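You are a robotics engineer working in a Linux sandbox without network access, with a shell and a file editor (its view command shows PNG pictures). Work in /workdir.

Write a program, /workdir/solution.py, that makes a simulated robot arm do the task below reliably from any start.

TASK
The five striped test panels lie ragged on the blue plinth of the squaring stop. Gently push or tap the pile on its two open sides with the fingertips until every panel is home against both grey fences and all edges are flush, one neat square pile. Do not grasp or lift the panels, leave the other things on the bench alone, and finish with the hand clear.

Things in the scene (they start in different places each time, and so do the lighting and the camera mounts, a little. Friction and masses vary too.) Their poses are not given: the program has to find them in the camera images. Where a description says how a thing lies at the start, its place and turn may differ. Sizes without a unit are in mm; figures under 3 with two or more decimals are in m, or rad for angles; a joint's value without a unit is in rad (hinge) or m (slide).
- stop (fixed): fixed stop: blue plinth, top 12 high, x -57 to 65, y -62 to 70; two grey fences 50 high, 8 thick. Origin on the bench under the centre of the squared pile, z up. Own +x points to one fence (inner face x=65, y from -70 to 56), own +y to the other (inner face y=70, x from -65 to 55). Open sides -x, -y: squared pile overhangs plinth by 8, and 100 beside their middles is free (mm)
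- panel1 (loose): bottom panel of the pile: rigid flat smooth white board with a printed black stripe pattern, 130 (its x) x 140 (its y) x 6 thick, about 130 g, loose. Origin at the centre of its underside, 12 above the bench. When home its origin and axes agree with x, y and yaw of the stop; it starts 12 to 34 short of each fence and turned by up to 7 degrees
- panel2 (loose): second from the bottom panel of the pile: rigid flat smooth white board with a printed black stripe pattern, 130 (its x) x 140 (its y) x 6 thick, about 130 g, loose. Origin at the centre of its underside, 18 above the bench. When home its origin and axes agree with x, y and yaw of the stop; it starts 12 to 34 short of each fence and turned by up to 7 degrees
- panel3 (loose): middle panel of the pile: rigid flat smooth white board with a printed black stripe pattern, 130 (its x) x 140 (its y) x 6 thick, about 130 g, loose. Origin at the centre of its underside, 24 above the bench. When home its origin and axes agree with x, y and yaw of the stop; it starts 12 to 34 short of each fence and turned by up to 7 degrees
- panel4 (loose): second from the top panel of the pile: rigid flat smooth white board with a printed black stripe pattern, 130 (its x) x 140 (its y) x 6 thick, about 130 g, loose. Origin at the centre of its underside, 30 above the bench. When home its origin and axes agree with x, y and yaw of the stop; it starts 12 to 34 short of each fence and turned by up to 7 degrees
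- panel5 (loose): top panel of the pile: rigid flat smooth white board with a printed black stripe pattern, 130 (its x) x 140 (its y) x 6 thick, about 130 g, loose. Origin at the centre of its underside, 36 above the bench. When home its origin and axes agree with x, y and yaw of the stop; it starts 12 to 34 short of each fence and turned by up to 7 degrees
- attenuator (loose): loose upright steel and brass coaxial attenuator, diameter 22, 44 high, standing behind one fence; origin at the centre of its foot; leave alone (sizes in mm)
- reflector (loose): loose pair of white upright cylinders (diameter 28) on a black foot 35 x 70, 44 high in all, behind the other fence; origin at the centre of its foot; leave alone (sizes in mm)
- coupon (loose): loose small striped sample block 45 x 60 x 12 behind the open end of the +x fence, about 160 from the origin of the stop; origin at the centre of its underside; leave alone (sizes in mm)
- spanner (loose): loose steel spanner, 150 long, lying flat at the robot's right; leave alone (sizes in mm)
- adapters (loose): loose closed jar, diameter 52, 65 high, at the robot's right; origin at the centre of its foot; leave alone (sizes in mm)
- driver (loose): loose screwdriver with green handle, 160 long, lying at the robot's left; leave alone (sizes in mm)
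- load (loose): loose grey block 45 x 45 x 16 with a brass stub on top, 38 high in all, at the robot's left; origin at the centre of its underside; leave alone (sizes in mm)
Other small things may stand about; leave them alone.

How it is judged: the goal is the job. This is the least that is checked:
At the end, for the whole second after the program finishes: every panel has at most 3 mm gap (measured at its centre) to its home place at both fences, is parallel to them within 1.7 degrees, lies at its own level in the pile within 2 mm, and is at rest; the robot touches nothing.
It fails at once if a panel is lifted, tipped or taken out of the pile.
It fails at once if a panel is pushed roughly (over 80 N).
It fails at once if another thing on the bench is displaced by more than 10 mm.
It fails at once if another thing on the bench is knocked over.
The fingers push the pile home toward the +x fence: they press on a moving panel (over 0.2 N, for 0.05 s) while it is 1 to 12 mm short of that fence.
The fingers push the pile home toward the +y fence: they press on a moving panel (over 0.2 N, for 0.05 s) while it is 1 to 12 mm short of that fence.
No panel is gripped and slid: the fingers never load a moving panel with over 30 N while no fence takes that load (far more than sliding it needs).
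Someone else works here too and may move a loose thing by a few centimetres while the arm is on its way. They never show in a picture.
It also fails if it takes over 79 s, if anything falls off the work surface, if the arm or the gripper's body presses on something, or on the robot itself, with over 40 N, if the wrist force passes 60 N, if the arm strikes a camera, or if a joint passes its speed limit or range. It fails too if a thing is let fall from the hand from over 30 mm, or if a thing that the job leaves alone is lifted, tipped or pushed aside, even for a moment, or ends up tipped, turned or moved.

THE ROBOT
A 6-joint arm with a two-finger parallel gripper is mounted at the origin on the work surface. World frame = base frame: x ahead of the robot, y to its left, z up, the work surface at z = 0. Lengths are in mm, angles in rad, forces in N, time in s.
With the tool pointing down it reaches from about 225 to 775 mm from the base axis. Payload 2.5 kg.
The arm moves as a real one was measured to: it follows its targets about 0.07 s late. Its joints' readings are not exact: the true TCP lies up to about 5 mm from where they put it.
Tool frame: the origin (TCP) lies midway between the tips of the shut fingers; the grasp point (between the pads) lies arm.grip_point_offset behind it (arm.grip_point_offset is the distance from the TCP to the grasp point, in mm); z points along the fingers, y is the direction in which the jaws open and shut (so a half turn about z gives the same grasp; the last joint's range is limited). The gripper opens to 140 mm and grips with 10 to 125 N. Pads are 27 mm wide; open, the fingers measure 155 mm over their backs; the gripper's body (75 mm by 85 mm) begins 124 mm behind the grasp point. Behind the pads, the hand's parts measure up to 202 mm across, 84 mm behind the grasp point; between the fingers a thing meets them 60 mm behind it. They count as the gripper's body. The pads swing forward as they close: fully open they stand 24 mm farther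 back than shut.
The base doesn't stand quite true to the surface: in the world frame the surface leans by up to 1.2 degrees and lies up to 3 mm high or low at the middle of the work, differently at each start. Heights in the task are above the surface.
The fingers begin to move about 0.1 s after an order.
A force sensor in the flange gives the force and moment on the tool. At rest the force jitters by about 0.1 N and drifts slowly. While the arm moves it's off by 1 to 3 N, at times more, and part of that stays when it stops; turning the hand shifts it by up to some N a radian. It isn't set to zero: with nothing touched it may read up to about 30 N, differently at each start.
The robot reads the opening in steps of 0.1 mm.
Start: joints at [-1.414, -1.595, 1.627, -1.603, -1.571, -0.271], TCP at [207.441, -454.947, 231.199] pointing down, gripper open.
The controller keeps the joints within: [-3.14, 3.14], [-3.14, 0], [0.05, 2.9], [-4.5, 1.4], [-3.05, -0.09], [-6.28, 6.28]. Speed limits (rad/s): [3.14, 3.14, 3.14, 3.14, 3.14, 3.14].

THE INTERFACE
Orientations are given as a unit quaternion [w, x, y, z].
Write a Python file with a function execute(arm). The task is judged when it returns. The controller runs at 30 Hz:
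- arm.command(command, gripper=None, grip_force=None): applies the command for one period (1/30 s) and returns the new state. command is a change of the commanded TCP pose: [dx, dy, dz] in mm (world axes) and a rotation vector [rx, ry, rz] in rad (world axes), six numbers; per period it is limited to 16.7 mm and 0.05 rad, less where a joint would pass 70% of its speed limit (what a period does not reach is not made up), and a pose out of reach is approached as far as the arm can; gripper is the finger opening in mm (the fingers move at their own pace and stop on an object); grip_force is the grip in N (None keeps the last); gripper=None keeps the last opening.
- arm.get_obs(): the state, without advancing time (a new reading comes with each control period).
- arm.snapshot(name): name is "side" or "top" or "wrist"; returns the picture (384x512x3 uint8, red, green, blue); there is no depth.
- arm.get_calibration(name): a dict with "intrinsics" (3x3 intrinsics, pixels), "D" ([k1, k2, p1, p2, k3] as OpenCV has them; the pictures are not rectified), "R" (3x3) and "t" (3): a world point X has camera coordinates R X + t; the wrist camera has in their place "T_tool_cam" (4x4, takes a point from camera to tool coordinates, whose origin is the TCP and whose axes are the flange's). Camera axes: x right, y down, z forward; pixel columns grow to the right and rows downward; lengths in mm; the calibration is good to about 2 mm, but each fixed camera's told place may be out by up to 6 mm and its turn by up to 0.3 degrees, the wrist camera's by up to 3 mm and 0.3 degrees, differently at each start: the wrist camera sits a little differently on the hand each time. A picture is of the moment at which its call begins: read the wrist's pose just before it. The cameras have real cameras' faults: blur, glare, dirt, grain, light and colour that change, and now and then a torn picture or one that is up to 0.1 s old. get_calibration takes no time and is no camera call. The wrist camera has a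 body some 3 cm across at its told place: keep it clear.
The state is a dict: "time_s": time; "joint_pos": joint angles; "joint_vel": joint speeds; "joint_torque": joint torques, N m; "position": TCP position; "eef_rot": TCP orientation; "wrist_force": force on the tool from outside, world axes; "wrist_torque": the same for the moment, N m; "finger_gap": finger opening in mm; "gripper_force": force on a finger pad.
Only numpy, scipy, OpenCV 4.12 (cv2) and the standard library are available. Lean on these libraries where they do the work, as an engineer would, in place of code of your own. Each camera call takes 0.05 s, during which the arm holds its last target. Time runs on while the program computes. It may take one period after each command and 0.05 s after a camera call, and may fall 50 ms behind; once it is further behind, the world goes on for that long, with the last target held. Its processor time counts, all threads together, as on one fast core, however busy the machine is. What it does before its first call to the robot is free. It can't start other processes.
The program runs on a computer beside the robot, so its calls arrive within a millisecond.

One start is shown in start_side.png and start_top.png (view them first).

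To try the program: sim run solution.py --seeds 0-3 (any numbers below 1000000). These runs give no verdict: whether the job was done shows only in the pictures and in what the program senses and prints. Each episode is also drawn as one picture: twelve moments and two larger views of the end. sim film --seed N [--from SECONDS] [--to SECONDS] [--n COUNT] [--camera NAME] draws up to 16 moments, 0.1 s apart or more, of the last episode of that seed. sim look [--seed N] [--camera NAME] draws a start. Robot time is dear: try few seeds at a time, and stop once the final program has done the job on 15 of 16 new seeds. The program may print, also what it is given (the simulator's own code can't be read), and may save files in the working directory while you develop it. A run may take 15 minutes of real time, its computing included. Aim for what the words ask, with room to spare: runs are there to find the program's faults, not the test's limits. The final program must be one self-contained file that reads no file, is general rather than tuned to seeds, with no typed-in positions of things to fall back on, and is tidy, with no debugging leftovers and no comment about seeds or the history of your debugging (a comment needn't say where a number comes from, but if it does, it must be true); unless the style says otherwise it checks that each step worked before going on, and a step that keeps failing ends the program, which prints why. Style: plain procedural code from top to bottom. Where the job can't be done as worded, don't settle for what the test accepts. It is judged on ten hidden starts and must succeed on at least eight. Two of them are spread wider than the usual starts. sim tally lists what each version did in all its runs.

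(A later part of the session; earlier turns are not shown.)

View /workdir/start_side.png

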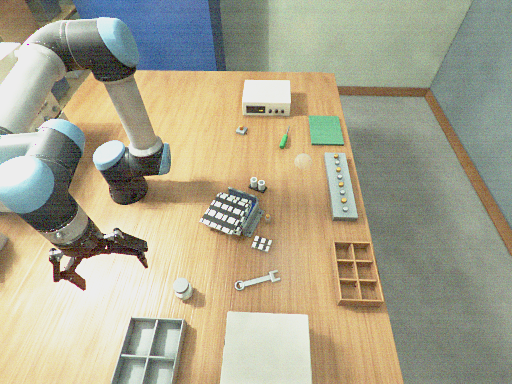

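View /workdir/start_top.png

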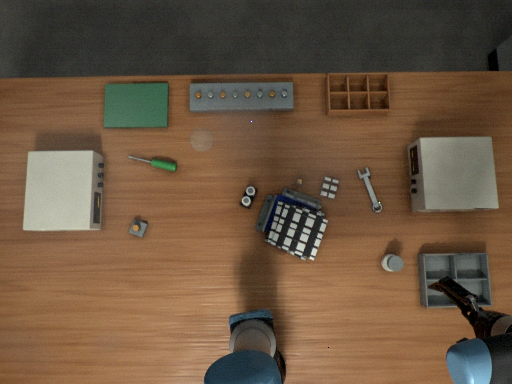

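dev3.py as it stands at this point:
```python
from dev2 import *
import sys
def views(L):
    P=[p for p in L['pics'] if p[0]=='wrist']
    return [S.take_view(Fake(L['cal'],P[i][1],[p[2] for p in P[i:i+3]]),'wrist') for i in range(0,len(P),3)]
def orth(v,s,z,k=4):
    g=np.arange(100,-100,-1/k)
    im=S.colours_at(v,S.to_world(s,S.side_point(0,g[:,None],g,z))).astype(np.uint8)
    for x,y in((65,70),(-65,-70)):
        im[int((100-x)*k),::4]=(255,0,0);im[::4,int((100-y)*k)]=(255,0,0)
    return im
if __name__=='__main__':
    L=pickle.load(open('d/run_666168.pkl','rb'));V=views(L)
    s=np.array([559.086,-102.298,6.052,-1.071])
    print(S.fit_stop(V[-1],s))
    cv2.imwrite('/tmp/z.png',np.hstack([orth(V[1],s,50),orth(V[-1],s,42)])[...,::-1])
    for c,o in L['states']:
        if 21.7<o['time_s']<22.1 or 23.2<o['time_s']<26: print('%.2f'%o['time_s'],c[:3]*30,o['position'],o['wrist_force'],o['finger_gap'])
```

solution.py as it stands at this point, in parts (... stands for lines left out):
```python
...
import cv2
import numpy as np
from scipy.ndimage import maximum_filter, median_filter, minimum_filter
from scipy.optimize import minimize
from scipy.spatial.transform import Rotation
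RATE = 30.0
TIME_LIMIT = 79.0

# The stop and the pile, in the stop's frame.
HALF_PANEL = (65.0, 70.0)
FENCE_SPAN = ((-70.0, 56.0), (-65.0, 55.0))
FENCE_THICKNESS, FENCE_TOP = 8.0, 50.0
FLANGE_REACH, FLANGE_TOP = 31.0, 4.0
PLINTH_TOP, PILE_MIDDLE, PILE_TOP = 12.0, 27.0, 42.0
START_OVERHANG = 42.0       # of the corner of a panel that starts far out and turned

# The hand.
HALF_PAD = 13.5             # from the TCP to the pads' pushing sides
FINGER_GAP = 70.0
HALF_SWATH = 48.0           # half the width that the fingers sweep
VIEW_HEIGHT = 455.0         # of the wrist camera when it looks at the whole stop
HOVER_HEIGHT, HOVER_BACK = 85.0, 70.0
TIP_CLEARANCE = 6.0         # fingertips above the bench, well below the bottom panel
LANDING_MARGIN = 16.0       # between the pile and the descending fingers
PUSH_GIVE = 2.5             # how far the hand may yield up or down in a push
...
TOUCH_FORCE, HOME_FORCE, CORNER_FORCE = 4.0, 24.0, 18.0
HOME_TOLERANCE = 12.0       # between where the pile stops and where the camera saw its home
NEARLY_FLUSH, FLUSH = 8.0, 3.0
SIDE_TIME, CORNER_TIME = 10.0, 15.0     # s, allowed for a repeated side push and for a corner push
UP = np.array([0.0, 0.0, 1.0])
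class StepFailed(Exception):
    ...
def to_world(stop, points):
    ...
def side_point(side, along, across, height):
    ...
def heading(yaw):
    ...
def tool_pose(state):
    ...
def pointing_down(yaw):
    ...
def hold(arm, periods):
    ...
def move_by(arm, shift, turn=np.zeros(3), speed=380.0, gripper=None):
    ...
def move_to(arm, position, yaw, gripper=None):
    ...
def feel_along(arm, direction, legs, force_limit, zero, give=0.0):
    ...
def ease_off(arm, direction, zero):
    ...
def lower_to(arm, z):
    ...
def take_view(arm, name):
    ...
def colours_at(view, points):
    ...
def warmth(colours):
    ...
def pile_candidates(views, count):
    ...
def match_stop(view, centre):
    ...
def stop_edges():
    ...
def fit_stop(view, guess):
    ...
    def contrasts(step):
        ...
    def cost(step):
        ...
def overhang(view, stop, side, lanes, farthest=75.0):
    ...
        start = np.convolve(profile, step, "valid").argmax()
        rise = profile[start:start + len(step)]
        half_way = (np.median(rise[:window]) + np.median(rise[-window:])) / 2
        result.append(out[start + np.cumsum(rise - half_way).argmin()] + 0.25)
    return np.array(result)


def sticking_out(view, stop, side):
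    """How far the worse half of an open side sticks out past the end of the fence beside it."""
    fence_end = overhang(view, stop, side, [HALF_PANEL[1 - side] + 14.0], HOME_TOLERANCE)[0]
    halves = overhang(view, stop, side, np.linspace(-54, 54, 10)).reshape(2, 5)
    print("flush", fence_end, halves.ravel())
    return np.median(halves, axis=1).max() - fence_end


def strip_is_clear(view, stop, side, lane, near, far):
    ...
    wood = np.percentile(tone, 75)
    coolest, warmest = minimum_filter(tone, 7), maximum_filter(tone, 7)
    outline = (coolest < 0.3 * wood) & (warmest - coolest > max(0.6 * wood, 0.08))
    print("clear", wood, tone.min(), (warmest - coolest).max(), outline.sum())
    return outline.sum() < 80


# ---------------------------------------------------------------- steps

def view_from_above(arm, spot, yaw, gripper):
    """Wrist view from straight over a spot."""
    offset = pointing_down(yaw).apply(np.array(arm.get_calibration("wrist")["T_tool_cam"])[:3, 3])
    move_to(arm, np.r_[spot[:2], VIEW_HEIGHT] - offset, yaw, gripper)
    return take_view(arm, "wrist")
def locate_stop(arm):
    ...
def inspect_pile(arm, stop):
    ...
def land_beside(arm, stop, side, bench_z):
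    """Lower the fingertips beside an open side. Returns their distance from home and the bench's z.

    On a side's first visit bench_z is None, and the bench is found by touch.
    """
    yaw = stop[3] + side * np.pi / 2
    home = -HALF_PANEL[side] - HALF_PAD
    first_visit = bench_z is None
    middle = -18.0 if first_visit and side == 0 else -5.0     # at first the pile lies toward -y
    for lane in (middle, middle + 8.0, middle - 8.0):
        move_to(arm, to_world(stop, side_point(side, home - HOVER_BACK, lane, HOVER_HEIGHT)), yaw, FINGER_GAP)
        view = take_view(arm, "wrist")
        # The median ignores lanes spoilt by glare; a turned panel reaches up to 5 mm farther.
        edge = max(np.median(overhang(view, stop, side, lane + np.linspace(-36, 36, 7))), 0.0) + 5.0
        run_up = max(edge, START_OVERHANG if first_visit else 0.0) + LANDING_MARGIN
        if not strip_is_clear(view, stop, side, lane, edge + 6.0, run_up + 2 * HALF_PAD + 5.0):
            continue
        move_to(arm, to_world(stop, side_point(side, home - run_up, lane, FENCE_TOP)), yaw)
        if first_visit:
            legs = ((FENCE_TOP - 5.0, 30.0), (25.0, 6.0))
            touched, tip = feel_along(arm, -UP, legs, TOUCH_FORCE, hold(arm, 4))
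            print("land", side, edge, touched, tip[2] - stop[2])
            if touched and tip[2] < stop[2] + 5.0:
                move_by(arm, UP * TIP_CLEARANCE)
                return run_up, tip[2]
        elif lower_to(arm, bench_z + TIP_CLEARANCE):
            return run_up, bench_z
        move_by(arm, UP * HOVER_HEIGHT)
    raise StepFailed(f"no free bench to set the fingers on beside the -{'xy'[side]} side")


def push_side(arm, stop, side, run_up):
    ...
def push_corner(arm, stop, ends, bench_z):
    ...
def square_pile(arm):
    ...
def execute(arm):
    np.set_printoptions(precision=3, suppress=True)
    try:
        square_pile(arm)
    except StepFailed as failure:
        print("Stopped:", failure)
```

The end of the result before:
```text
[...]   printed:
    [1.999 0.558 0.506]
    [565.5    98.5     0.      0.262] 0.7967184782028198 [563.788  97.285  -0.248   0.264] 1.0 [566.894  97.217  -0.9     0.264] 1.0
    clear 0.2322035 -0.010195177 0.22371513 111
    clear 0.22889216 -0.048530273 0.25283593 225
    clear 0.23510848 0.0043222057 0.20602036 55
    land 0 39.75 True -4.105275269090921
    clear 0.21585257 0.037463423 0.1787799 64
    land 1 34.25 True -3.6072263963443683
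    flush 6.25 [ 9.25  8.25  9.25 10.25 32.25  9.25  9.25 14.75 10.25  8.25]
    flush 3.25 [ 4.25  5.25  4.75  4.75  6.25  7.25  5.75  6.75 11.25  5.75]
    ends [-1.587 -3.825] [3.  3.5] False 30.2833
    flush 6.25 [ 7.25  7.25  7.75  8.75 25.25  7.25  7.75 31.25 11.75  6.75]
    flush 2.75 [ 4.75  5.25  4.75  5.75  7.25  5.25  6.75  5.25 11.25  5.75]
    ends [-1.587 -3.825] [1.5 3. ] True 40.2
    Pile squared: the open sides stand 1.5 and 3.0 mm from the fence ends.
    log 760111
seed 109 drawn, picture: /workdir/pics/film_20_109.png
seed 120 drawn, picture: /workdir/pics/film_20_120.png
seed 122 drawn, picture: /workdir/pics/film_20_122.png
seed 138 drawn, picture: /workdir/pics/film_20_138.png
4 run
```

```bash
cd /workdir; python3 - <<'E'
from dev3 import *
R=[]
for f,idx in ((760111,(2,3,5,-1)),(647484,(1,2,3,-1)),(430231,(1,2,3,-1))):
    L=pickle.load(open(f'd/run_{f}.pkl','rb'));V=views(L)
    R.append(np.hstack([V[i]['image'][:240,96:416] for i in idx]))
    R.append(np.hstack([np.repeat(np.clip(S.warmth(V[i]['image'][:240,96:416])*600+80,0,255)[...,None],3,2) for i in idx]))
cv2.imwrite('/tmp/z2.png',cv2.resize(np.vstack(R).astype(np.uint8),None,fx=1.3,fy=1.3)[...,::-1])
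E
```

View /tmp/z2.png

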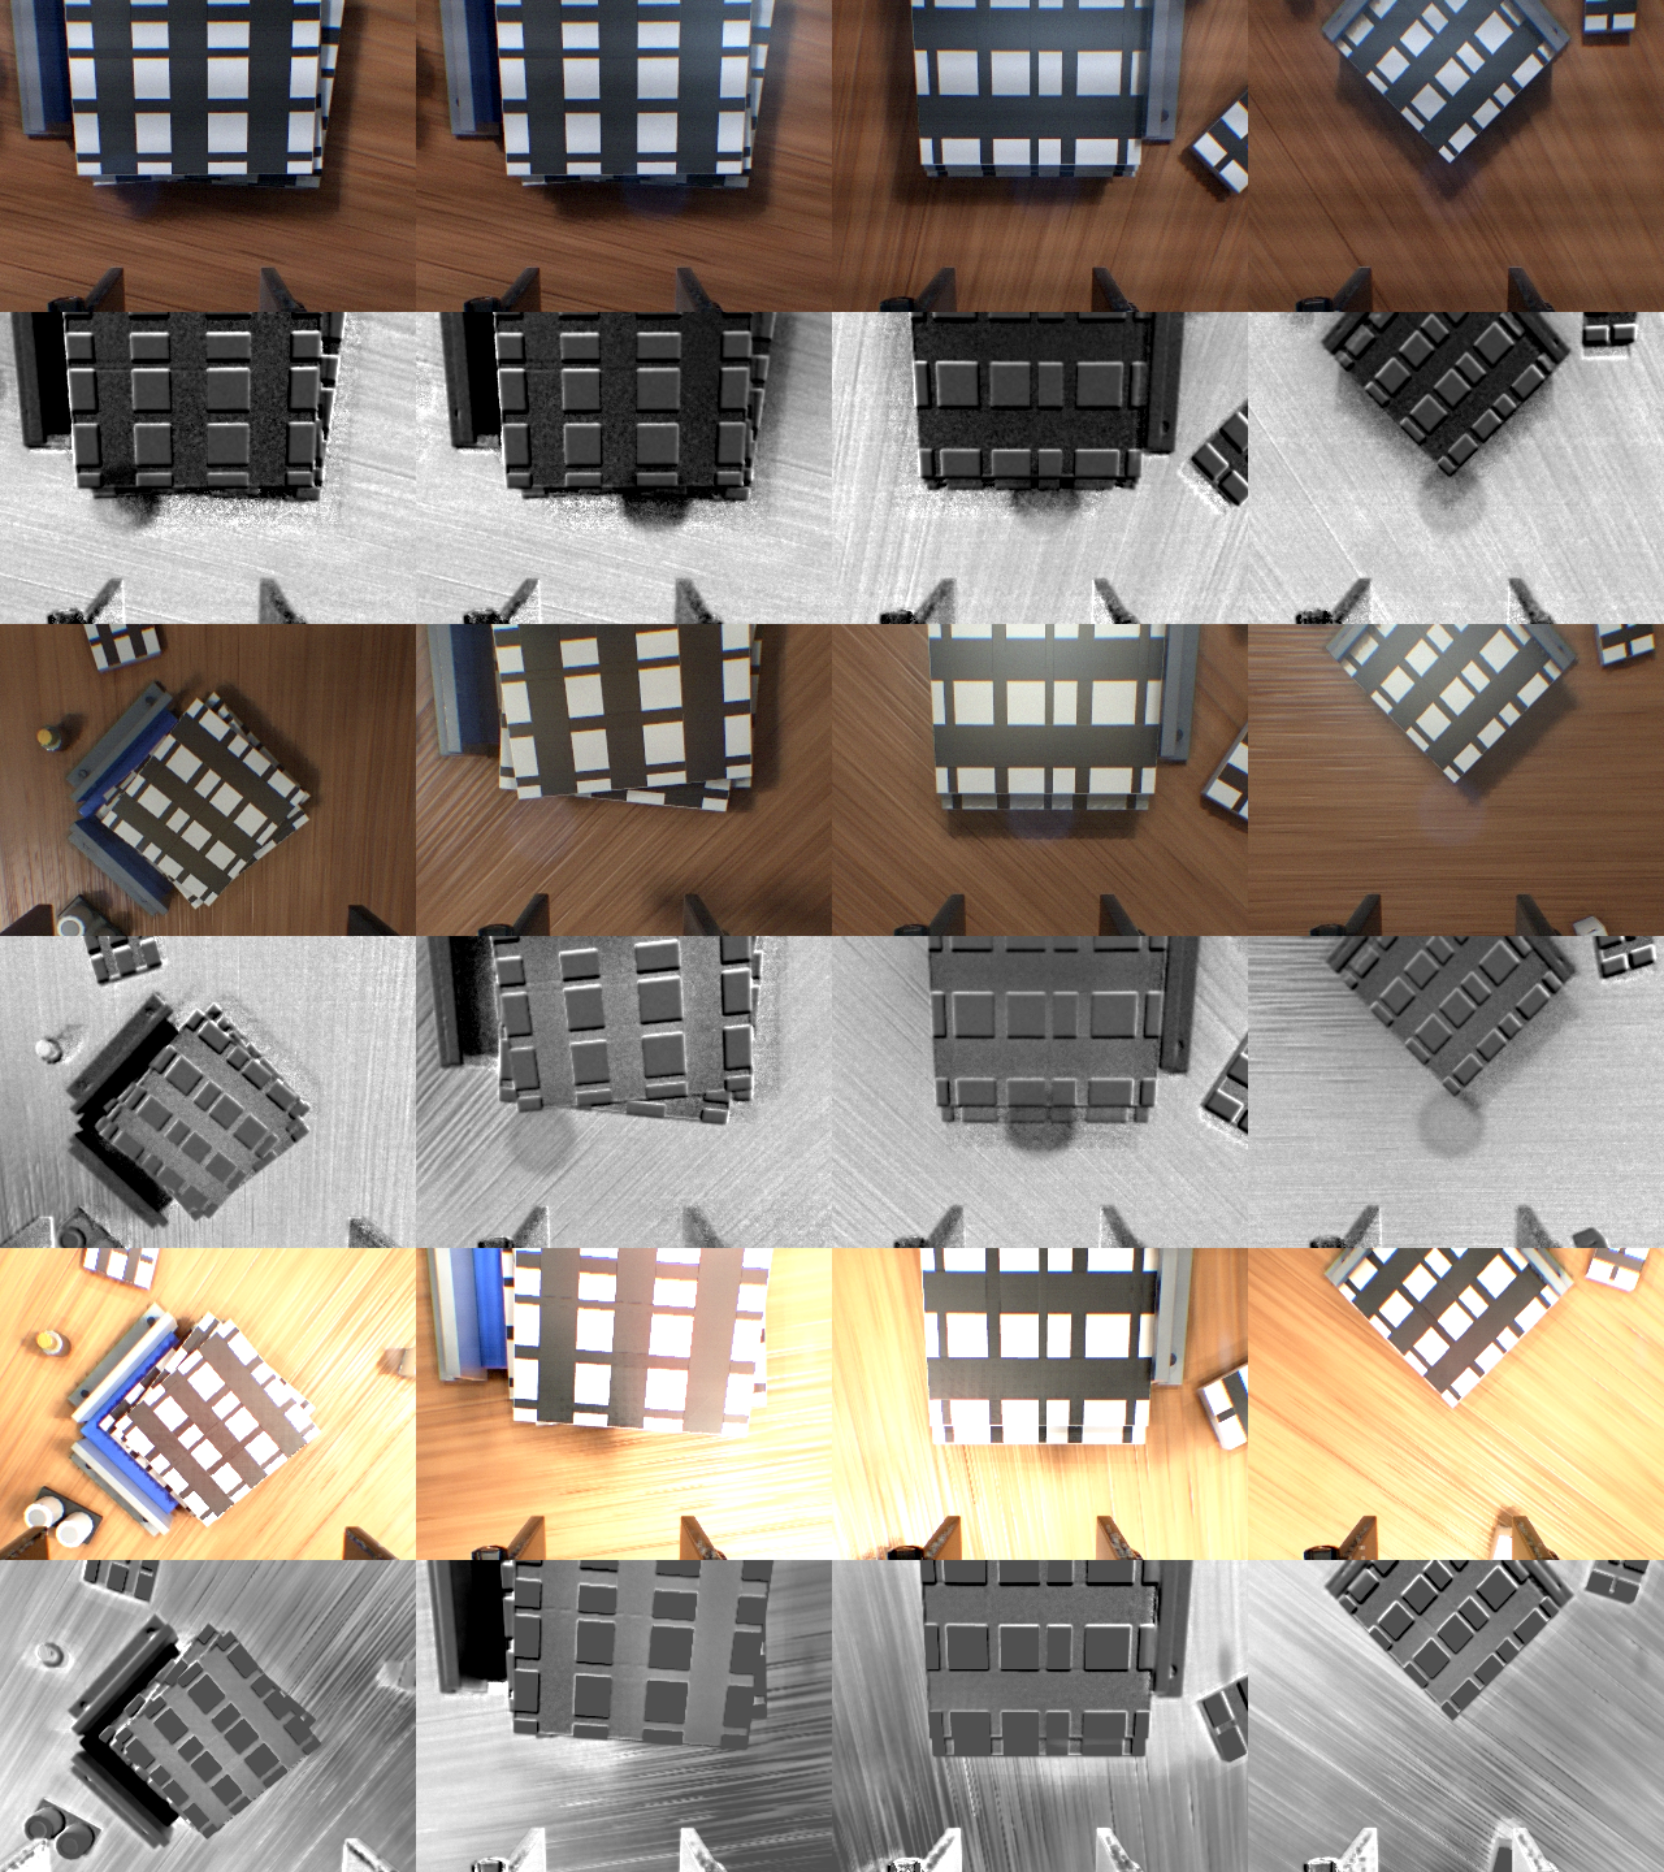

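```bash
cd /workdir; python3 - <<'E'
s=open('solution.py').read()
a=s.index('def sticking_out');b=s.index('# ---------------------------------------------------------------- steps')
s=s[:a]+'''def pile_edge(view, stop, side, lanes):
    """Overhang of the pile over several lanes: a panel shows in all, shadow and flare only in some."""
    return np.percentile(overhang(view, stop, side, lanes), 25)


def sticking_out(view, stop, side):
    """How far the worse half of an open side sticks out past the end of the fence beside it."""
    fence_end = overhang(view, stop, side, [HALF_PANEL[1 - side] + 14.0], HOME_TOLERANCE)[0]
    halves = np.linspace(-54, 54, 10).reshape(2, 5)
    return max(pile_edge(view, stop, side, lanes) for lanes in halves) - fence_end


def strip_is_clear(view, stop, side, lane, near, far):
    """Whether the bench from near to far outside a home edge shows no sharply outlined thing."""
    points = side_point(side, -HALF_PANEL[side] - np.arange(near, far)[:, None],
                        lane + np.arange(-HALF_SWATH, HALF_SWATH), 10.0)
    colours = colours_at(view, to_world(stop, points))
    tone, brightness = median_filter(warmth(colours), 7), median_filter(colours.sum(-1), 7)
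    wood = np.percentile(tone, 75)
    lit = brightness > 0.75 * np.percentile(brightness, 75)      # colours in shadow cannot be trusted
    foreign = maximum_filter(lit & (tone < 0.3 * wood), 7)
    sharp = maximum_filter(tone, 7) - minimum_filter(tone, 7) > max(0.6 * wood, 0.08)
    return np.count_nonzero(foreign & sharp) < 120


'''+s[b:]
s=s.replace('''        # The median ignores lanes spoilt by glare; a turned panel reaches up to 5 mm farther.
        edge = max(np.median(overhang(view, stop, side, lane + np.linspace(-36, 36, 7))), 0.0) + 5.0
''','''        edge = max(pile_edge(view, stop, side, lane + np.linspace(-36, 36, 7)), 0.0) + TURNED_REACH
''').replace("START_OVERHANG = 42.0       # of the corner of a panel that starts far out and turned\n","START_OVERHANG = 42.0       # of the corner of a panel that starts far out and turned\nTURNED_REACH = 7.0          # how much farther one end of a turned panel may stick out\n")
s=s.replace("edge + 6.0, run_up","edge + 4.0, run_up")
import re
s=re.sub(r'^ *print\((np.sort|rough|"land"|"ends").*\n','',s,flags=re.M).replace("    np.set_printoptions(precision=3, suppress=True)\n","")
open('solution.py','w').write(s)
E
python3 - <<'E'
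from dev3 import *
cnt=[];_c=np.count_nonzero
tops=[]
for f,s in ((760111,[565.3,97.25,-.6,.264]),(647484,[590.5,-17.2,1.4,-.795]),(430231,[491.2,24.3,-1.5,-.149]),(967508,[458.5,119.2,1.7,-.616]),(866957,[486,-122,2.6,.032]),(133315,[471.6,-109.7,-1.6,-1.054])):
    L=pickle.load(open(f'd/run_{f}.pkl','rb'));V=views(L);s=np.array(s)
    hov=[(2,0,-18),(3,0,-10),(4,0,-26),(5,1,-5)] if f==760111 else [(2,0,-18),(3,1,-5)]
    r=[]
    for i,side,lane in hov:
        e=max(S.pile_edge(V[i],s,side,lane+np.linspace(-36,36,7)),0)+7
        S.np.count_nonzero=lambda m:(cnt.append(_c(m)),_c(m))[1]
        ok=S.strip_is_clear(V[i],s,side,lane,e+4,max(e,42)+48);S.np.count_nonzero=_c
        r.append((float(e),bool(ok),int(cnt[-1])))
    print(f,r,[[float(S.sticking_out(v,s,k)) for k in(0,1)] for v in V[-2:]], 'coupon as obstacle:',not S.strip_is_clear(V[hov[-1][0]],s,1,150,-20,60))
    tops.append(np.vstack([L['pics'][0][2][60:320,100:440],L['endtop'][60:320,100:440]]))
cv2.imwrite('/tmp/z2.png',np.vstack([np.hstack(tops[:3]),np.hstack(tops[3:])])[...,::-1])
E
cat solution.py
```

View /tmp/z2.png

```text
760111 [(40.25, True, 0), (40.0, True, 0), (40.25, True, 0), (36.25, True, 0)] [[3.0, 2.5], [1.0, 2.5]] coupon as obstacle: True
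647484 [(34.0, True, 0), (42.25, True, 31)] [[1.0, 1.5], [1.0, 1.0]] coupon as obstacle: True
430231 [(36.75, True, 0), (47.75, True, 0)] [[1.5, 1.5], [1.0, 1.5]] coupon as obstacle: True
967508 [(30.0, True, 0), (43.25, True, 0)] [[0.5, 1.0], [0.5, 1.0]] coupon as obstacle: True
866957 [(40.25, True, 0), (30.25, True, 0)] [[0.5, 1.0], [0.5, 1.0]] coupon as obstacle: True
133315 [(35.75, True, 0), (35.25, True, 0)] [[2.0, 1.0], [1.5, 1.0]] coupon as obstacle: True
"""Square a ragged pile of panels against the two fences of the stop.

The fixed cameras find the pile and the wrist camera measures the stop. The hand points down with
its fingers apart, so the narrow sides of the pads form two upright pushers that span all five
panels. They push each open side until its fence takes the load. A squared pile tends to creep
slowly off the fences, so the fingers finish astride the open corner and press both sides home
together. A picture after each stage checks how far the panels still stick out.

Lengths are in mm, forces in N. A stop pose is [x, y, z, yaw]. Side 0 is the open side that is
pushed along the stop's +x, side 1 the one pushed along its +y.
"""
import cv2
import numpy as np
from scipy.ndimage import maximum_filter, median_filter, minimum_filter
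from scipy.optimize import minimize
from scipy.spatial.transform import Rotation

RATE = 30.0
TIME_LIMIT = 79.0

# The stop and the pile, in the stop's frame.
HALF_PANEL = (65.0, 70.0)
FENCE_SPAN = ((-70.0, 56.0), (-65.0, 55.0))
FENCE_THICKNESS, FENCE_TOP = 8.0, 50.0
FLANGE_REACH, FLANGE_TOP = 31.0, 4.0
PLINTH_TOP, PILE_MIDDLE, PILE_TOP = 12.0, 27.0, 42.0
START_OVERHANG = 42.0       # of the corner of a panel that starts far out and turned
TURNED_REACH = 7.0          # how much farther one end of a turned panel may stick out

# The hand.
HALF_PAD = 13.5             # from the TCP to the pads' pushing sides
FINGER_GAP = 70.0
HALF_SWATH = 48.0           # half the width that the fingers sweep
VIEW_HEIGHT = 455.0         # of the wrist camera when it looks at the whole stop
HOVER_HEIGHT, HOVER_BACK = 85.0, 70.0
TIP_CLEARANCE = 6.0         # fingertips above the bench, well below the bottom panel
LANDING_MARGIN = 16.0       # between the pile and the descending fingers
PUSH_GIVE = 2.5             # how far the hand may yield up or down in a push

# Forces and checks.
TOUCH_FORCE, HOME_FORCE, CORNER_FORCE = 4.0, 24.0, 18.0
HOME_TOLERANCE = 12.0       # between where the pile stops and where the camera saw its home
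NEARLY_FLUSH, FLUSH = 8.0, 3.0
SIDE_TIME, CORNER_TIME = 10.0, 15.0     # s, allowed for a repeated side push and for a corner push

UP = np.array([0.0, 0.0, 1.0])


class StepFailed(Exception):
    """A step could not be done; the message says why."""


# ---------------------------------------------------------------- frames

def to_world(stop, points):
    """Points of the stop's frame in the world frame."""
    c, s = np.cos(stop[3]), np.sin(stop[3])
    return np.asarray(points, float) @ np.array([[c, s, 0], [-s, c, 0], [0, 0, 1]]) + stop[:3]


def side_point(side, along, across, height):
    """Stop-frame points from coordinates along and across a side's push direction."""
    x, y = (along, across) if side == 0 else (across, along)
    return np.stack(np.broadcast_arrays(x, y, height), -1).astype(float)


def heading(yaw):
    return np.array([np.cos(yaw), np.sin(yaw), 0.0])


def tool_pose(state):
    return np.array(state["position"]), Rotation.from_quat(np.roll(state["eef_rot"], -1))


def pointing_down(yaw):
    return Rotation.from_euler("xz", [np.pi, yaw])


# ---------------------------------------------------------------- motion

def hold(arm, periods):
    """Keep still; returns the mean wrist force over the last three periods."""
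    forces = [arm.command(np.zeros(6))["wrist_force"] for _ in range(periods)]
    return np.mean(forces[-3:], axis=0)


def move_by(arm, shift, turn=np.zeros(3), speed=380.0, gripper=None):
    """Smooth straight move; speed is the peak speed."""
    duration = max(1.5 * np.linalg.norm(shift) / speed, 1.5 * np.linalg.norm(turn) / 1.3, 0.3)
    u = np.linspace(0, 1, int(duration * RATE) + 2)
    for share in np.diff(u * u * (3 - 2 * u)):
        arm.command(np.r_[shift, turn] * share, gripper=gripper)
    hold(arm, 6)


def move_to(arm, position, yaw, gripper=None):
    """Free move to a pose with the tool pointing down, checked on arrival."""
    for _ in range(3):
        here, rotation = tool_pose(arm.get_obs())
        turn = (pointing_down(yaw) * rotation.inv()).as_rotvec()
        move_by(arm, position - here, turn, gripper=gripper)
        here, rotation = tool_pose(arm.get_obs())
        if (np.linalg.norm(position - here) < 1.5
                and (pointing_down(yaw) * rotation.inv()).magnitude() < 0.01):
            return
    raise StepFailed(f"the arm cannot reach {np.round(position)}")


def feel_along(arm, direction, legs, force_limit, zero, give=0.0):
    """Advance through legs of (length, speed) until the opposing force passes the limit.

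    zero is the force reading with nothing touched. The hand slows as the force grows, and yields
    up or down by at most `give`, so that the pads' friction neither lifts the panels nor presses
    them down. Returns whether the limit was met, and the TCP position.
    """
    force, speed, risen = np.zeros(3), 0.0, 0.0
    for length, leg_speed in legs:
        while length > 0:
            wanted = leg_speed * min(1.0, 1.5 * (1.0 + force @ direction / force_limit))
            speed = min(max(wanted, 3.0), speed + 5.0)
            drag = force[2] - np.clip(force[2], -0.5, 1.0)
            rise = np.clip(risen + 0.3 * drag / RATE, -give, give) - risen
            state = arm.command(np.r_[direction * speed / RATE + UP * rise, 0, 0, 0])
            length -= speed / RATE
            risen += rise
            force = state["wrist_force"] - zero
            if -force @ direction > force_limit:
                return True, np.array(state["position"])
    hold(arm, 4)
    return False, np.array(arm.get_obs()["position"])


def ease_off(arm, direction, zero):
    """Draw back from a push in the given direction until only a light touch is left."""
    for _ in range(40):
        state = arm.command(np.r_[-direction * 4.0 / RATE, 0, 0, 0])
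        if (zero - state["wrist_force"]) @ direction < 7.0:
            return


def lower_to(arm, z):
    """Guarded descent to a height; returns whether the way was free."""
    legs = ((arm.get_obs()["position"][2] - z, 30.0),)
    return not feel_along(arm, -UP, legs, TOUCH_FORCE, hold(arm, 4))[0]


# ---------------------------------------------------------------- pictures

def take_view(arm, name):
    """Median of three pictures (against grain and torn frames), with the camera's model."""
    calibration = arm.get_calibration(name)
    if name == "wrist":
        hold(arm, 3)
        position, rotation = tool_pose(arm.get_obs())
        mount = np.array(calibration["T_tool_cam"])
        R = (rotation.as_matrix() @ mount[:3, :3]).T
        t = -R @ (position + rotation.apply(mount[:3, 3]))
    else:
        R, t = np.array(calibration["R"]), np.array(calibration["t"], float)
    image = np.median([arm.snapshot(name) for _ in range(3)], axis=0).astype(np.float32)
    return {"image": image, "rvec": cv2.Rodrigues(R)[0], "t": t,
            "K": np.array(calibration["intrinsics"]), "D": np.array(calibration["D"])}


def colours_at(view, points):
    """The picture's colours at a 2-D array of world points."""
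    pixels = cv2.projectPoints(points.reshape(-1, 3), view["rvec"], view["t"], view["K"], view["D"])[0]
    pixels = pixels.reshape(*points.shape[:2], 2).astype(np.float32)
    return cv2.remap(view["image"], pixels, None, cv2.INTER_LINEAR, borderMode=cv2.BORDER_REPLICATE)


def warmth(colours):
    """Red against blue, whatever the brightness: high on wood, 0 on grey, low on the plinth."""
    return (colours[..., 0] - colours[..., 2]) / (colours.sum(-1) + 30.0)


def pile_candidates(views, count):
    """World (x, y) of the strongest patches of stripes within the arm's reach, best first."""
    ground = side_point(0, np.arange(240.0, 780.0, 3.0)[:, None], np.arange(-450.0, 450.0, 3.0), PILE_TOP)
    score = 0.0
    for view in views:
        grey = colours_at(view, ground).mean(-1)
        stripes = np.abs(cv2.GaussianBlur(grey, (0, 0), 1) - cv2.GaussianBlur(grey, (0, 0), 4))
        patches = cv2.GaussianBlur(stripes, (0, 0), 14)
        score = score + patches / patches.max()
    peaks = (score == maximum_filter(score, 41)) & (np.linalg.norm(ground, axis=-1) < 740.0)
    return ground[peaks][np.argsort(-score[peaks])[:count], :2]


def match_stop(view, centre):
    """Rough stop pose, and its score, from a warmth template tried at every yaw."""
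    grid = np.arange(-200.0, 201.0, 2.5)
    seen = warmth(colours_at(view, side_point(0, centre[0] + grid[:, None], centre[1] + grid, PILE_MIDDLE)))
    inset = 30
    u, v = np.meshgrid(grid[inset:-inset], grid[inset:-inset], indexing="ij")
    best_score, best_pose = -1.0, None
    for yaw in np.radians(np.arange(-180, 180, 3)):
        x, y = u * np.cos(yaw) + v * np.sin(yaw), v * np.cos(yaw) - u * np.sin(yaw)
        template = np.full(x.shape, 0.2, np.float32)
        for x0, x1, y0, y1, value in ((-92, 50, -97, 55, 0), (65, 90, -70, 56, 0), (-65, 55, 70, 95, 0),
                                      (50, 65, -62, 70, -0.25), (-57, 65, 55, 70, -0.25)):
            template[(x >= x0) & (x <= x1) & (y >= y0) & (y <= y1)] = value
        _, score, _, (column, row) = cv2.minMaxLoc(cv2.matchTemplate(seen, template, cv2.TM_CCOEFF_NORMED))
        if score > best_score:
            offset = (np.array([row, column]) - inset) * 2.5
            best_score, best_pose = score, np.r_[centre + offset, 0.0, yaw]
    return best_pose, best_score


def stop_edges():
    """Short pieces of the stop's edges: sample points, outward normals, and whether wood lies beyond."""
    pieces = []
    for side in (0, 1):
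        inner, (low, high) = HALF_PANEL[side], FENCE_SPAN[side]
        for along, height, on_wood in ((inner, FENCE_TOP, False), (inner + FENCE_THICKNESS, FENCE_TOP, False),
                                       (inner + FLANGE_REACH, FLANGE_TOP, True)):
            for across in np.linspace(low + 2, high - 2, 36).reshape(6, 6):
                pieces.append((side_point(side, along, across, height), side_point(side, 1, 0, 0), on_wood))
        for across in (low, high):
            normal = side_point(side, 0, np.sign(across), 0)
            for along, height in ((inner + np.linspace(1, 4, 6), FENCE_TOP),
                                  (inner + np.linspace(4, 7, 6), FENCE_TOP),
                                  (inner + FLANGE_REACH - np.linspace(1, 7, 6), FLANGE_TOP)):
                pieces.append((side_point(side, along, across, height), normal, True))
    return map(np.array, zip(*pieces))


def fit_stop(view, guess):
    """Stop pose whose edges lie best on the picture's edges, and the share of edges seen there."""
    points, normals, on_wood = stop_edges()
    pairs = np.concatenate([points + normals[:, None], points - normals[:, None]], axis=1)
    units = np.array([1.0, 1.0, 2.0, 0.01])

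    def contrasts(step):
        level = np.log(colours_at(view, to_world(guess + step * units, pairs)) + 30.0)
        jump = level[:, :6].mean(1) - level[:, 6:].mean(1)
        return np.where(on_wood, np.maximum(jump[:, 0] - jump[:, 2], 0), np.linalg.norm(jump, axis=1))

    def cost(step):
        contrast = contrasts(step)
        return -np.mean(contrast / (contrast + 0.25))

    shifts = np.arange(-10, 11, 2.0)
    starts = [np.array([x, y, 0, a]) for x in shifts for y in shifts for a in np.arange(-7.5, 8, 2.5)]
    fits = [minimize(cost, start, method="Nelder-Mead",
                     options={"initial_simplex": start + np.r_[np.zeros((1, 4)), np.eye(4)],
                              "xatol": 0.05, "fatol": 1e-3})
            for start in sorted(starts, key=cost)[:4]]
    step = min(fits, key=lambda fit: fit.fun).x
    return guess + step * units, np.mean(contrasts(step) > 0.08)


def overhang(view, stop, side, lanes, farthest=75.0):
    """How far past a side's home edge the wood begins, in 12 mm wide lanes centred as given."""
    out = np.arange(-25.0, farthest + 10.0, 0.5)
    window = 20
    step = np.r_[np.ones(window), 0, -np.ones(window)]
    result = []
    for lane in lanes:
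        points = side_point(side, -HALF_PANEL[side] - out[:, None], lane + np.arange(-6.0, 7.0), PILE_MIDDLE)
        profile = warmth(colours_at(view, to_world(stop, points))).mean(1)
        # Take the largest rise, then its half-way crossing, which the stripes' colour fringes do not shift.
        start = np.convolve(profile, step, "valid").argmax()
        rise = profile[start:start + len(step)]
        half_way = (np.median(rise[:window]) + np.median(rise[-window:])) / 2
        result.append(out[start + np.cumsum(rise - half_way).argmin()] + 0.25)
    return np.array(result)


def pile_edge(view, stop, side, lanes):
    """Overhang of the pile over several lanes: a panel shows in all, shadow and flare only in some."""
    return np.percentile(overhang(view, stop, side, lanes), 25)


def sticking_out(view, stop, side):
    """How far the worse half of an open side sticks out past the end of the fence beside it."""
    fence_end = overhang(view, stop, side, [HALF_PANEL[1 - side] + 14.0], HOME_TOLERANCE)[0]
    halves = np.linspace(-54, 54, 10).reshape(2, 5)
    return max(pile_edge(view, stop, side, lanes) for lanes in halves) - fence_end


def strip_is_clear(view, stop, side, lane, near, far):
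    """Whether the bench from near to far outside a home edge shows no sharply outlined thing."""
    points = side_point(side, -HALF_PANEL[side] - np.arange(near, far)[:, None],
                        lane + np.arange(-HALF_SWATH, HALF_SWATH), 10.0)
    colours = colours_at(view, to_world(stop, points))
    tone, brightness = median_filter(warmth(colours), 7), median_filter(colours.sum(-1), 7)
    wood = np.percentile(tone, 75)
    lit = brightness > 0.75 * np.percentile(brightness, 75)      # colours in shadow cannot be trusted
    foreign = maximum_filter(lit & (tone < 0.3 * wood), 7)
    sharp = maximum_filter(tone, 7) - minimum_filter(tone, 7) > max(0.6 * wood, 0.08)
    return np.count_nonzero(foreign & sharp) < 120


# ---------------------------------------------------------------- steps

def view_from_above(arm, spot, yaw, gripper):
    """Wrist view from straight over a spot."""
    offset = pointing_down(yaw).apply(np.array(arm.get_calibration("wrist")["T_tool_cam"])[:3, 3])
    move_to(arm, np.r_[spot[:2], VIEW_HEIGHT] - offset, yaw, gripper)
    return take_view(arm, "wrist")


def locate_stop(arm):
    """Stop pose, accepted once two wrist views agree on it."""
    for centre in pile_candidates([take_view(arm, name) for name in ("top", "side")], 2):
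        bearing = np.arctan2(centre[1], centre[0])
        for turn in (0.0, -0.6):
            view = view_from_above(arm, centre + 45.0 * heading(bearing)[:2], bearing + turn, 140.0)
            rough, score = match_stop(view, centre)
            if score < 0.5:
                continue
            first, _ = fit_stop(view, rough)
            view = view_from_above(arm, to_world(first, [0, -40, 0]), first[3] - np.pi / 4, 140.0)
            second, seen = fit_stop(view, first)
            if seen > 0.6 and np.linalg.norm(second[:2] - first[:2]) < 14.0 and abs(second[3] - first[3]) < 0.025:
                return (first + second) / 2
    raise StepFailed("the stop was not found in the pictures")


def inspect_pile(arm, stop):
    """How far each open side sticks out, seen edge-on from over the open corner."""
    corner = to_world(stop, [4.0 - HALF_PANEL[0], 4.0 - HALF_PANEL[1], 0])
    view = view_from_above(arm, corner, stop[3] + np.pi / 4, FINGER_GAP)
    return np.array([sticking_out(view, stop, side) for side in (0, 1)])


def land_beside(arm, stop, side, bench_z):
    """Lower the fingertips beside an open side. Returns their distance from home and the bench's z.

    On a side's first visit bench_z is None, and the bench is found by touch.
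    """
    yaw = stop[3] + side * np.pi / 2
    home = -HALF_PANEL[side] - HALF_PAD
    first_visit = bench_z is None
    middle = -18.0 if first_visit and side == 0 else -5.0     # at first the pile lies toward -y
    for lane in (middle, middle + 8.0, middle - 8.0):
        move_to(arm, to_world(stop, side_point(side, home - HOVER_BACK, lane, HOVER_HEIGHT)), yaw, FINGER_GAP)
        view = take_view(arm, "wrist")
        edge = max(pile_edge(view, stop, side, lane + np.linspace(-36, 36, 7)), 0.0) + TURNED_REACH
        run_up = max(edge, START_OVERHANG if first_visit else 0.0) + LANDING_MARGIN
        if not strip_is_clear(view, stop, side, lane, edge + 4.0, run_up + 2 * HALF_PAD + 5.0):
            continue
        move_to(arm, to_world(stop, side_point(side, home - run_up, lane, FENCE_TOP)), yaw)
        if first_visit:
            legs = ((FENCE_TOP - 5.0, 30.0), (25.0, 6.0))
            touched, tip = feel_along(arm, -UP, legs, TOUCH_FORCE, hold(arm, 4))
            if touched and tip[2] < stop[2] + 5.0:
                move_by(arm, UP * TIP_CLEARANCE)
                return run_up, tip[2]
        elif lower_to(arm, bench_z + TIP_CLEARANCE):
            return run_up, bench_z
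        move_by(arm, UP * HOVER_HEIGHT)
    raise StepFailed(f"no free bench to set the fingers on beside the -{'xy'[side]} side")


def push_side(arm, stop, side, run_up):
    """Push until the fence takes the load, back off and rise. Returns how far past home it stopped."""
    forward = heading(stop[3] + side * np.pi / 2)
    legs = ((run_up - 8.0, 20.0), (8.0 + HOME_TOLERANCE, 8.0))
    stopped, tip = feel_along(arm, forward, legs, HOME_FORCE, hold(arm, 4), PUSH_GIVE)
    move_by(arm, -10.0 * forward, speed=50.0)
    move_by(arm, UP * (stop[2] + HOVER_HEIGHT - tip[2]))
    if not stopped:
        raise StepFailed(f"the push toward the +{'xy'[side]} fence met nothing firm")
    return (tip - stop[:3]) @ forward + HALF_PANEL[side] + HALF_PAD


def push_corner(arm, stop, ends, bench_z):
    """With one finger on each open side, press the pile to each fence and then into the corner."""
    x_way, y_way, diagonal = (heading(stop[3] + angle) for angle in (0.0, np.pi / 2, np.pi / 4))
    corner = to_world(stop, np.r_[ends - HALF_PANEL - LANDING_MARGIN, FENCE_TOP + 10.0])
    move_to(arm, corner + diagonal * (FINGER_GAP / 2 - HALF_PAD), stop[3] + np.pi / 4)
    if not lower_to(arm, bench_z + TIP_CLEARANCE):
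        move_by(arm, UP * HOVER_HEIGHT)
        return False
    zero = hold(arm, 4)
    firm, _ = feel_along(arm, diagonal, ((12.0, 20.0), (25.0, 10.0)), CORNER_FORCE / 2, zero, PUSH_GIVE / 2)
    for last, direction in ((diagonal, x_way), (x_way, y_way), (y_way, diagonal)):
        if firm:
            ease_off(arm, last, zero)
            firm, _ = feel_along(arm, direction, ((15.0, 8.0),), CORNER_FORCE, zero, PUSH_GIVE / 2)
    move_by(arm, -10.0 * diagonal, speed=50.0)
    return firm


def square_pile(arm):
    """Push the sides that stick out, finish at the corner, and repeat until the pile looks flush."""
    stop = locate_stop(arm)
    bench_z, ends = [None, None], np.zeros(2)
    ragged_sides = [0, 1]
    trouble = "finding the stop took too long"
    while arm.get_obs()["time_s"] + SIDE_TIME * len(ragged_sides) + CORNER_TIME < TIME_LIMIT:
        for side in ragged_sides:
            run_up, bench_z[side] = land_beside(arm, stop, side, bench_z[side])
            ends[side] = push_side(arm, stop, side, run_up)
        pressed = not ragged_sides and push_corner(arm, stop, ends, np.mean(bench_z))
        out = inspect_pile(arm, stop)
        if pressed and out.max() <= FLUSH:
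            print(f"Pile squared: the open sides stand {out[0]:.1f} and {out[1]:.1f} mm from the fence ends.")
            return
        ragged_sides = [side for side in (0, 1) if out[side] > NEARLY_FLUSH or ends[side] < -HOME_TOLERANCE]
        trouble = f"the pile is not confirmed home (its sides stick out {out[0]:.1f} and {out[1]:.1f} mm)"
    raise StepFailed(f"out of time: {trouble}")


def execute(arm):
    try:
        square_pile(arm)
    except StepFailed as failure:
        print("Stopped:", failure)
```

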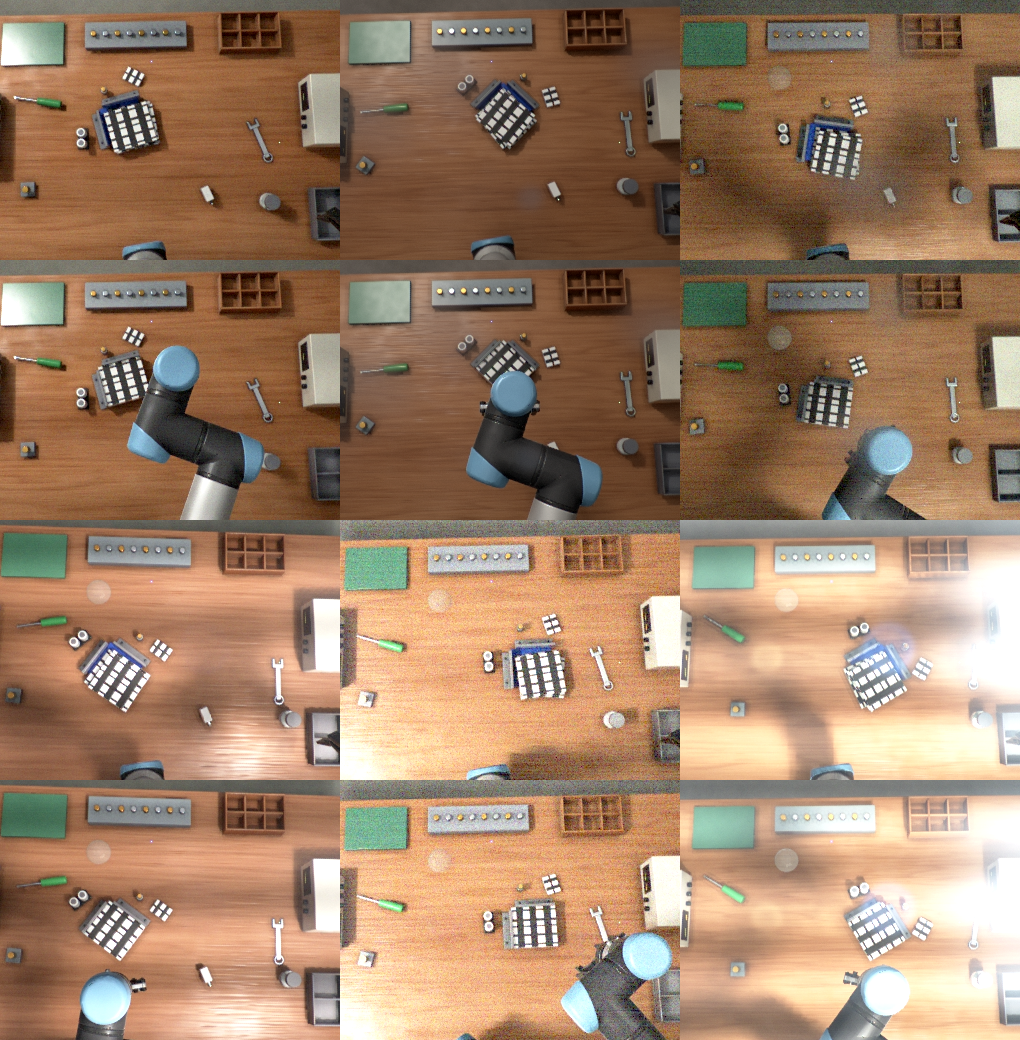

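```bash
cd /workdir; python3 - <<'E'
s=open('solution.py').read()
def rep(a,b):
    global s
    assert s.count(a)==1,a
    s=s.replace(a,b)
rep("PLINTH_TOP, PILE_MIDDLE, PILE_TOP = 12.0, 27.0, 42.0","PILE_MIDDLE, PILE_TOP = 27.0, 42.0")
rep("FLANGE_REACH, FLANGE_TOP = 31.0, 4.0","FLANGE_REACH, FLANGE_TOP = 31.0, 4.0    # each fence's foot, reaching back from its inner face")
rep("= 4.0, 24.0, 18.0","= 5.0, 24.0, 18.0")
rep("# Take the largest rise, then its half-way crossing, which the stripes' colour fringes do not shift.","# The edge is the half-way crossing of the largest rise in warmth.")
rep('''        template = np.full(x.shape, 0.2, np.float32)
''','''        # Wood all round; the pile and both fences are grey; a strip of blue plinth lies along each fence.
        template = np.full(x.shape, 0.2, np.float32)
''')
rep('''press the pile to each fence and then into the corner."""''','''press the pile to each fence and then into the corner.

    Returns whether every press met a firm stop.
    """''')
rep('''        for side in ragged_sides:
            run_up, bench_z[side] = land_beside(arm, stop, side, bench_z[side])
            ends[side] = push_side(arm, stop, side, run_up)
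        pressed = not ragged_sides and push_corner(arm, stop, ends, np.mean(bench_z))
''','''        pressed = False
        if ragged_sides:
            for side in ragged_sides:
                run_up, bench_z[side] = land_beside(arm, stop, side, bench_z[side])
                ends[side] = push_side(arm, stop, side, run_up)
        else:
            pressed = push_corner(arm, stop, ends, np.mean(bench_z))
''')
rep("NEARLY_FLUSH, FLUSH = 8.0, 3.0","NEARLY_FLUSH = 8.0          # a side that sticks out more gets another push of its own\nFLUSH = 3.0                 # as read from the picture, where bright edges look a little wide")
open('solution.py','w').write(s)
E
sim run solution.py --seeds 2000-2003
```

```text
seed 2000: ran (50.52 s, 0.37 s of it while the program computed)
  peaks (forces smoothed over 0.04 s; joint_speed as a share of its limit): {'wrist_N': 24.72, 'joint_speed': 0.5}
  printed:
    Pile squared: the open sides stand 0.5 and 2.0 mm from the fence ends.
seed 2001: ran (39.03 s, 0.27 s of it while the program computed)
  peaks (forces smoothed over 0.04 s; joint_speed as a share of its limit): {'wrist_N': 24.52, 'joint_speed': 0.52}
  printed:
    Pile squared: the open sides stand 0.0 and 1.0 mm from the fence ends.
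seed 2002: ran (42.06 s, 0.33 s of it while the program computed)
  peaks (forces smoothed over 0.04 s; joint_speed as a share of its limit): {'wrist_N': 24.41, 'joint_speed': 0.49}
  printed:
    Pile squared: the open sides stand 1.5 and 1.0 mm from the fence ends.
seed 2003: ran (39.35 s, 0.42 s of it while the program computed)
  peaks (forces smoothed over 0.04 s; joint_speed as a share of its limit): {'wrist_N': 24.83, 'joint_speed': 0.49}
  printed:
    Pile squared: the open sides stand 1.5 and 0.5 mm from the fence ends.
seed 2000 drawn, picture: /workdir/pics/film_24_2000.png
seed 2001 drawn, picture: /workdir/pics/film_24_2001.png
seed 2002 drawn, picture: /workdir/pics/film_24_2002.png
seed 2003 drawn, picture: /workdir/pics/film_24_2003.png
4 run
```

View /workdir/pics/film_24_2000.png

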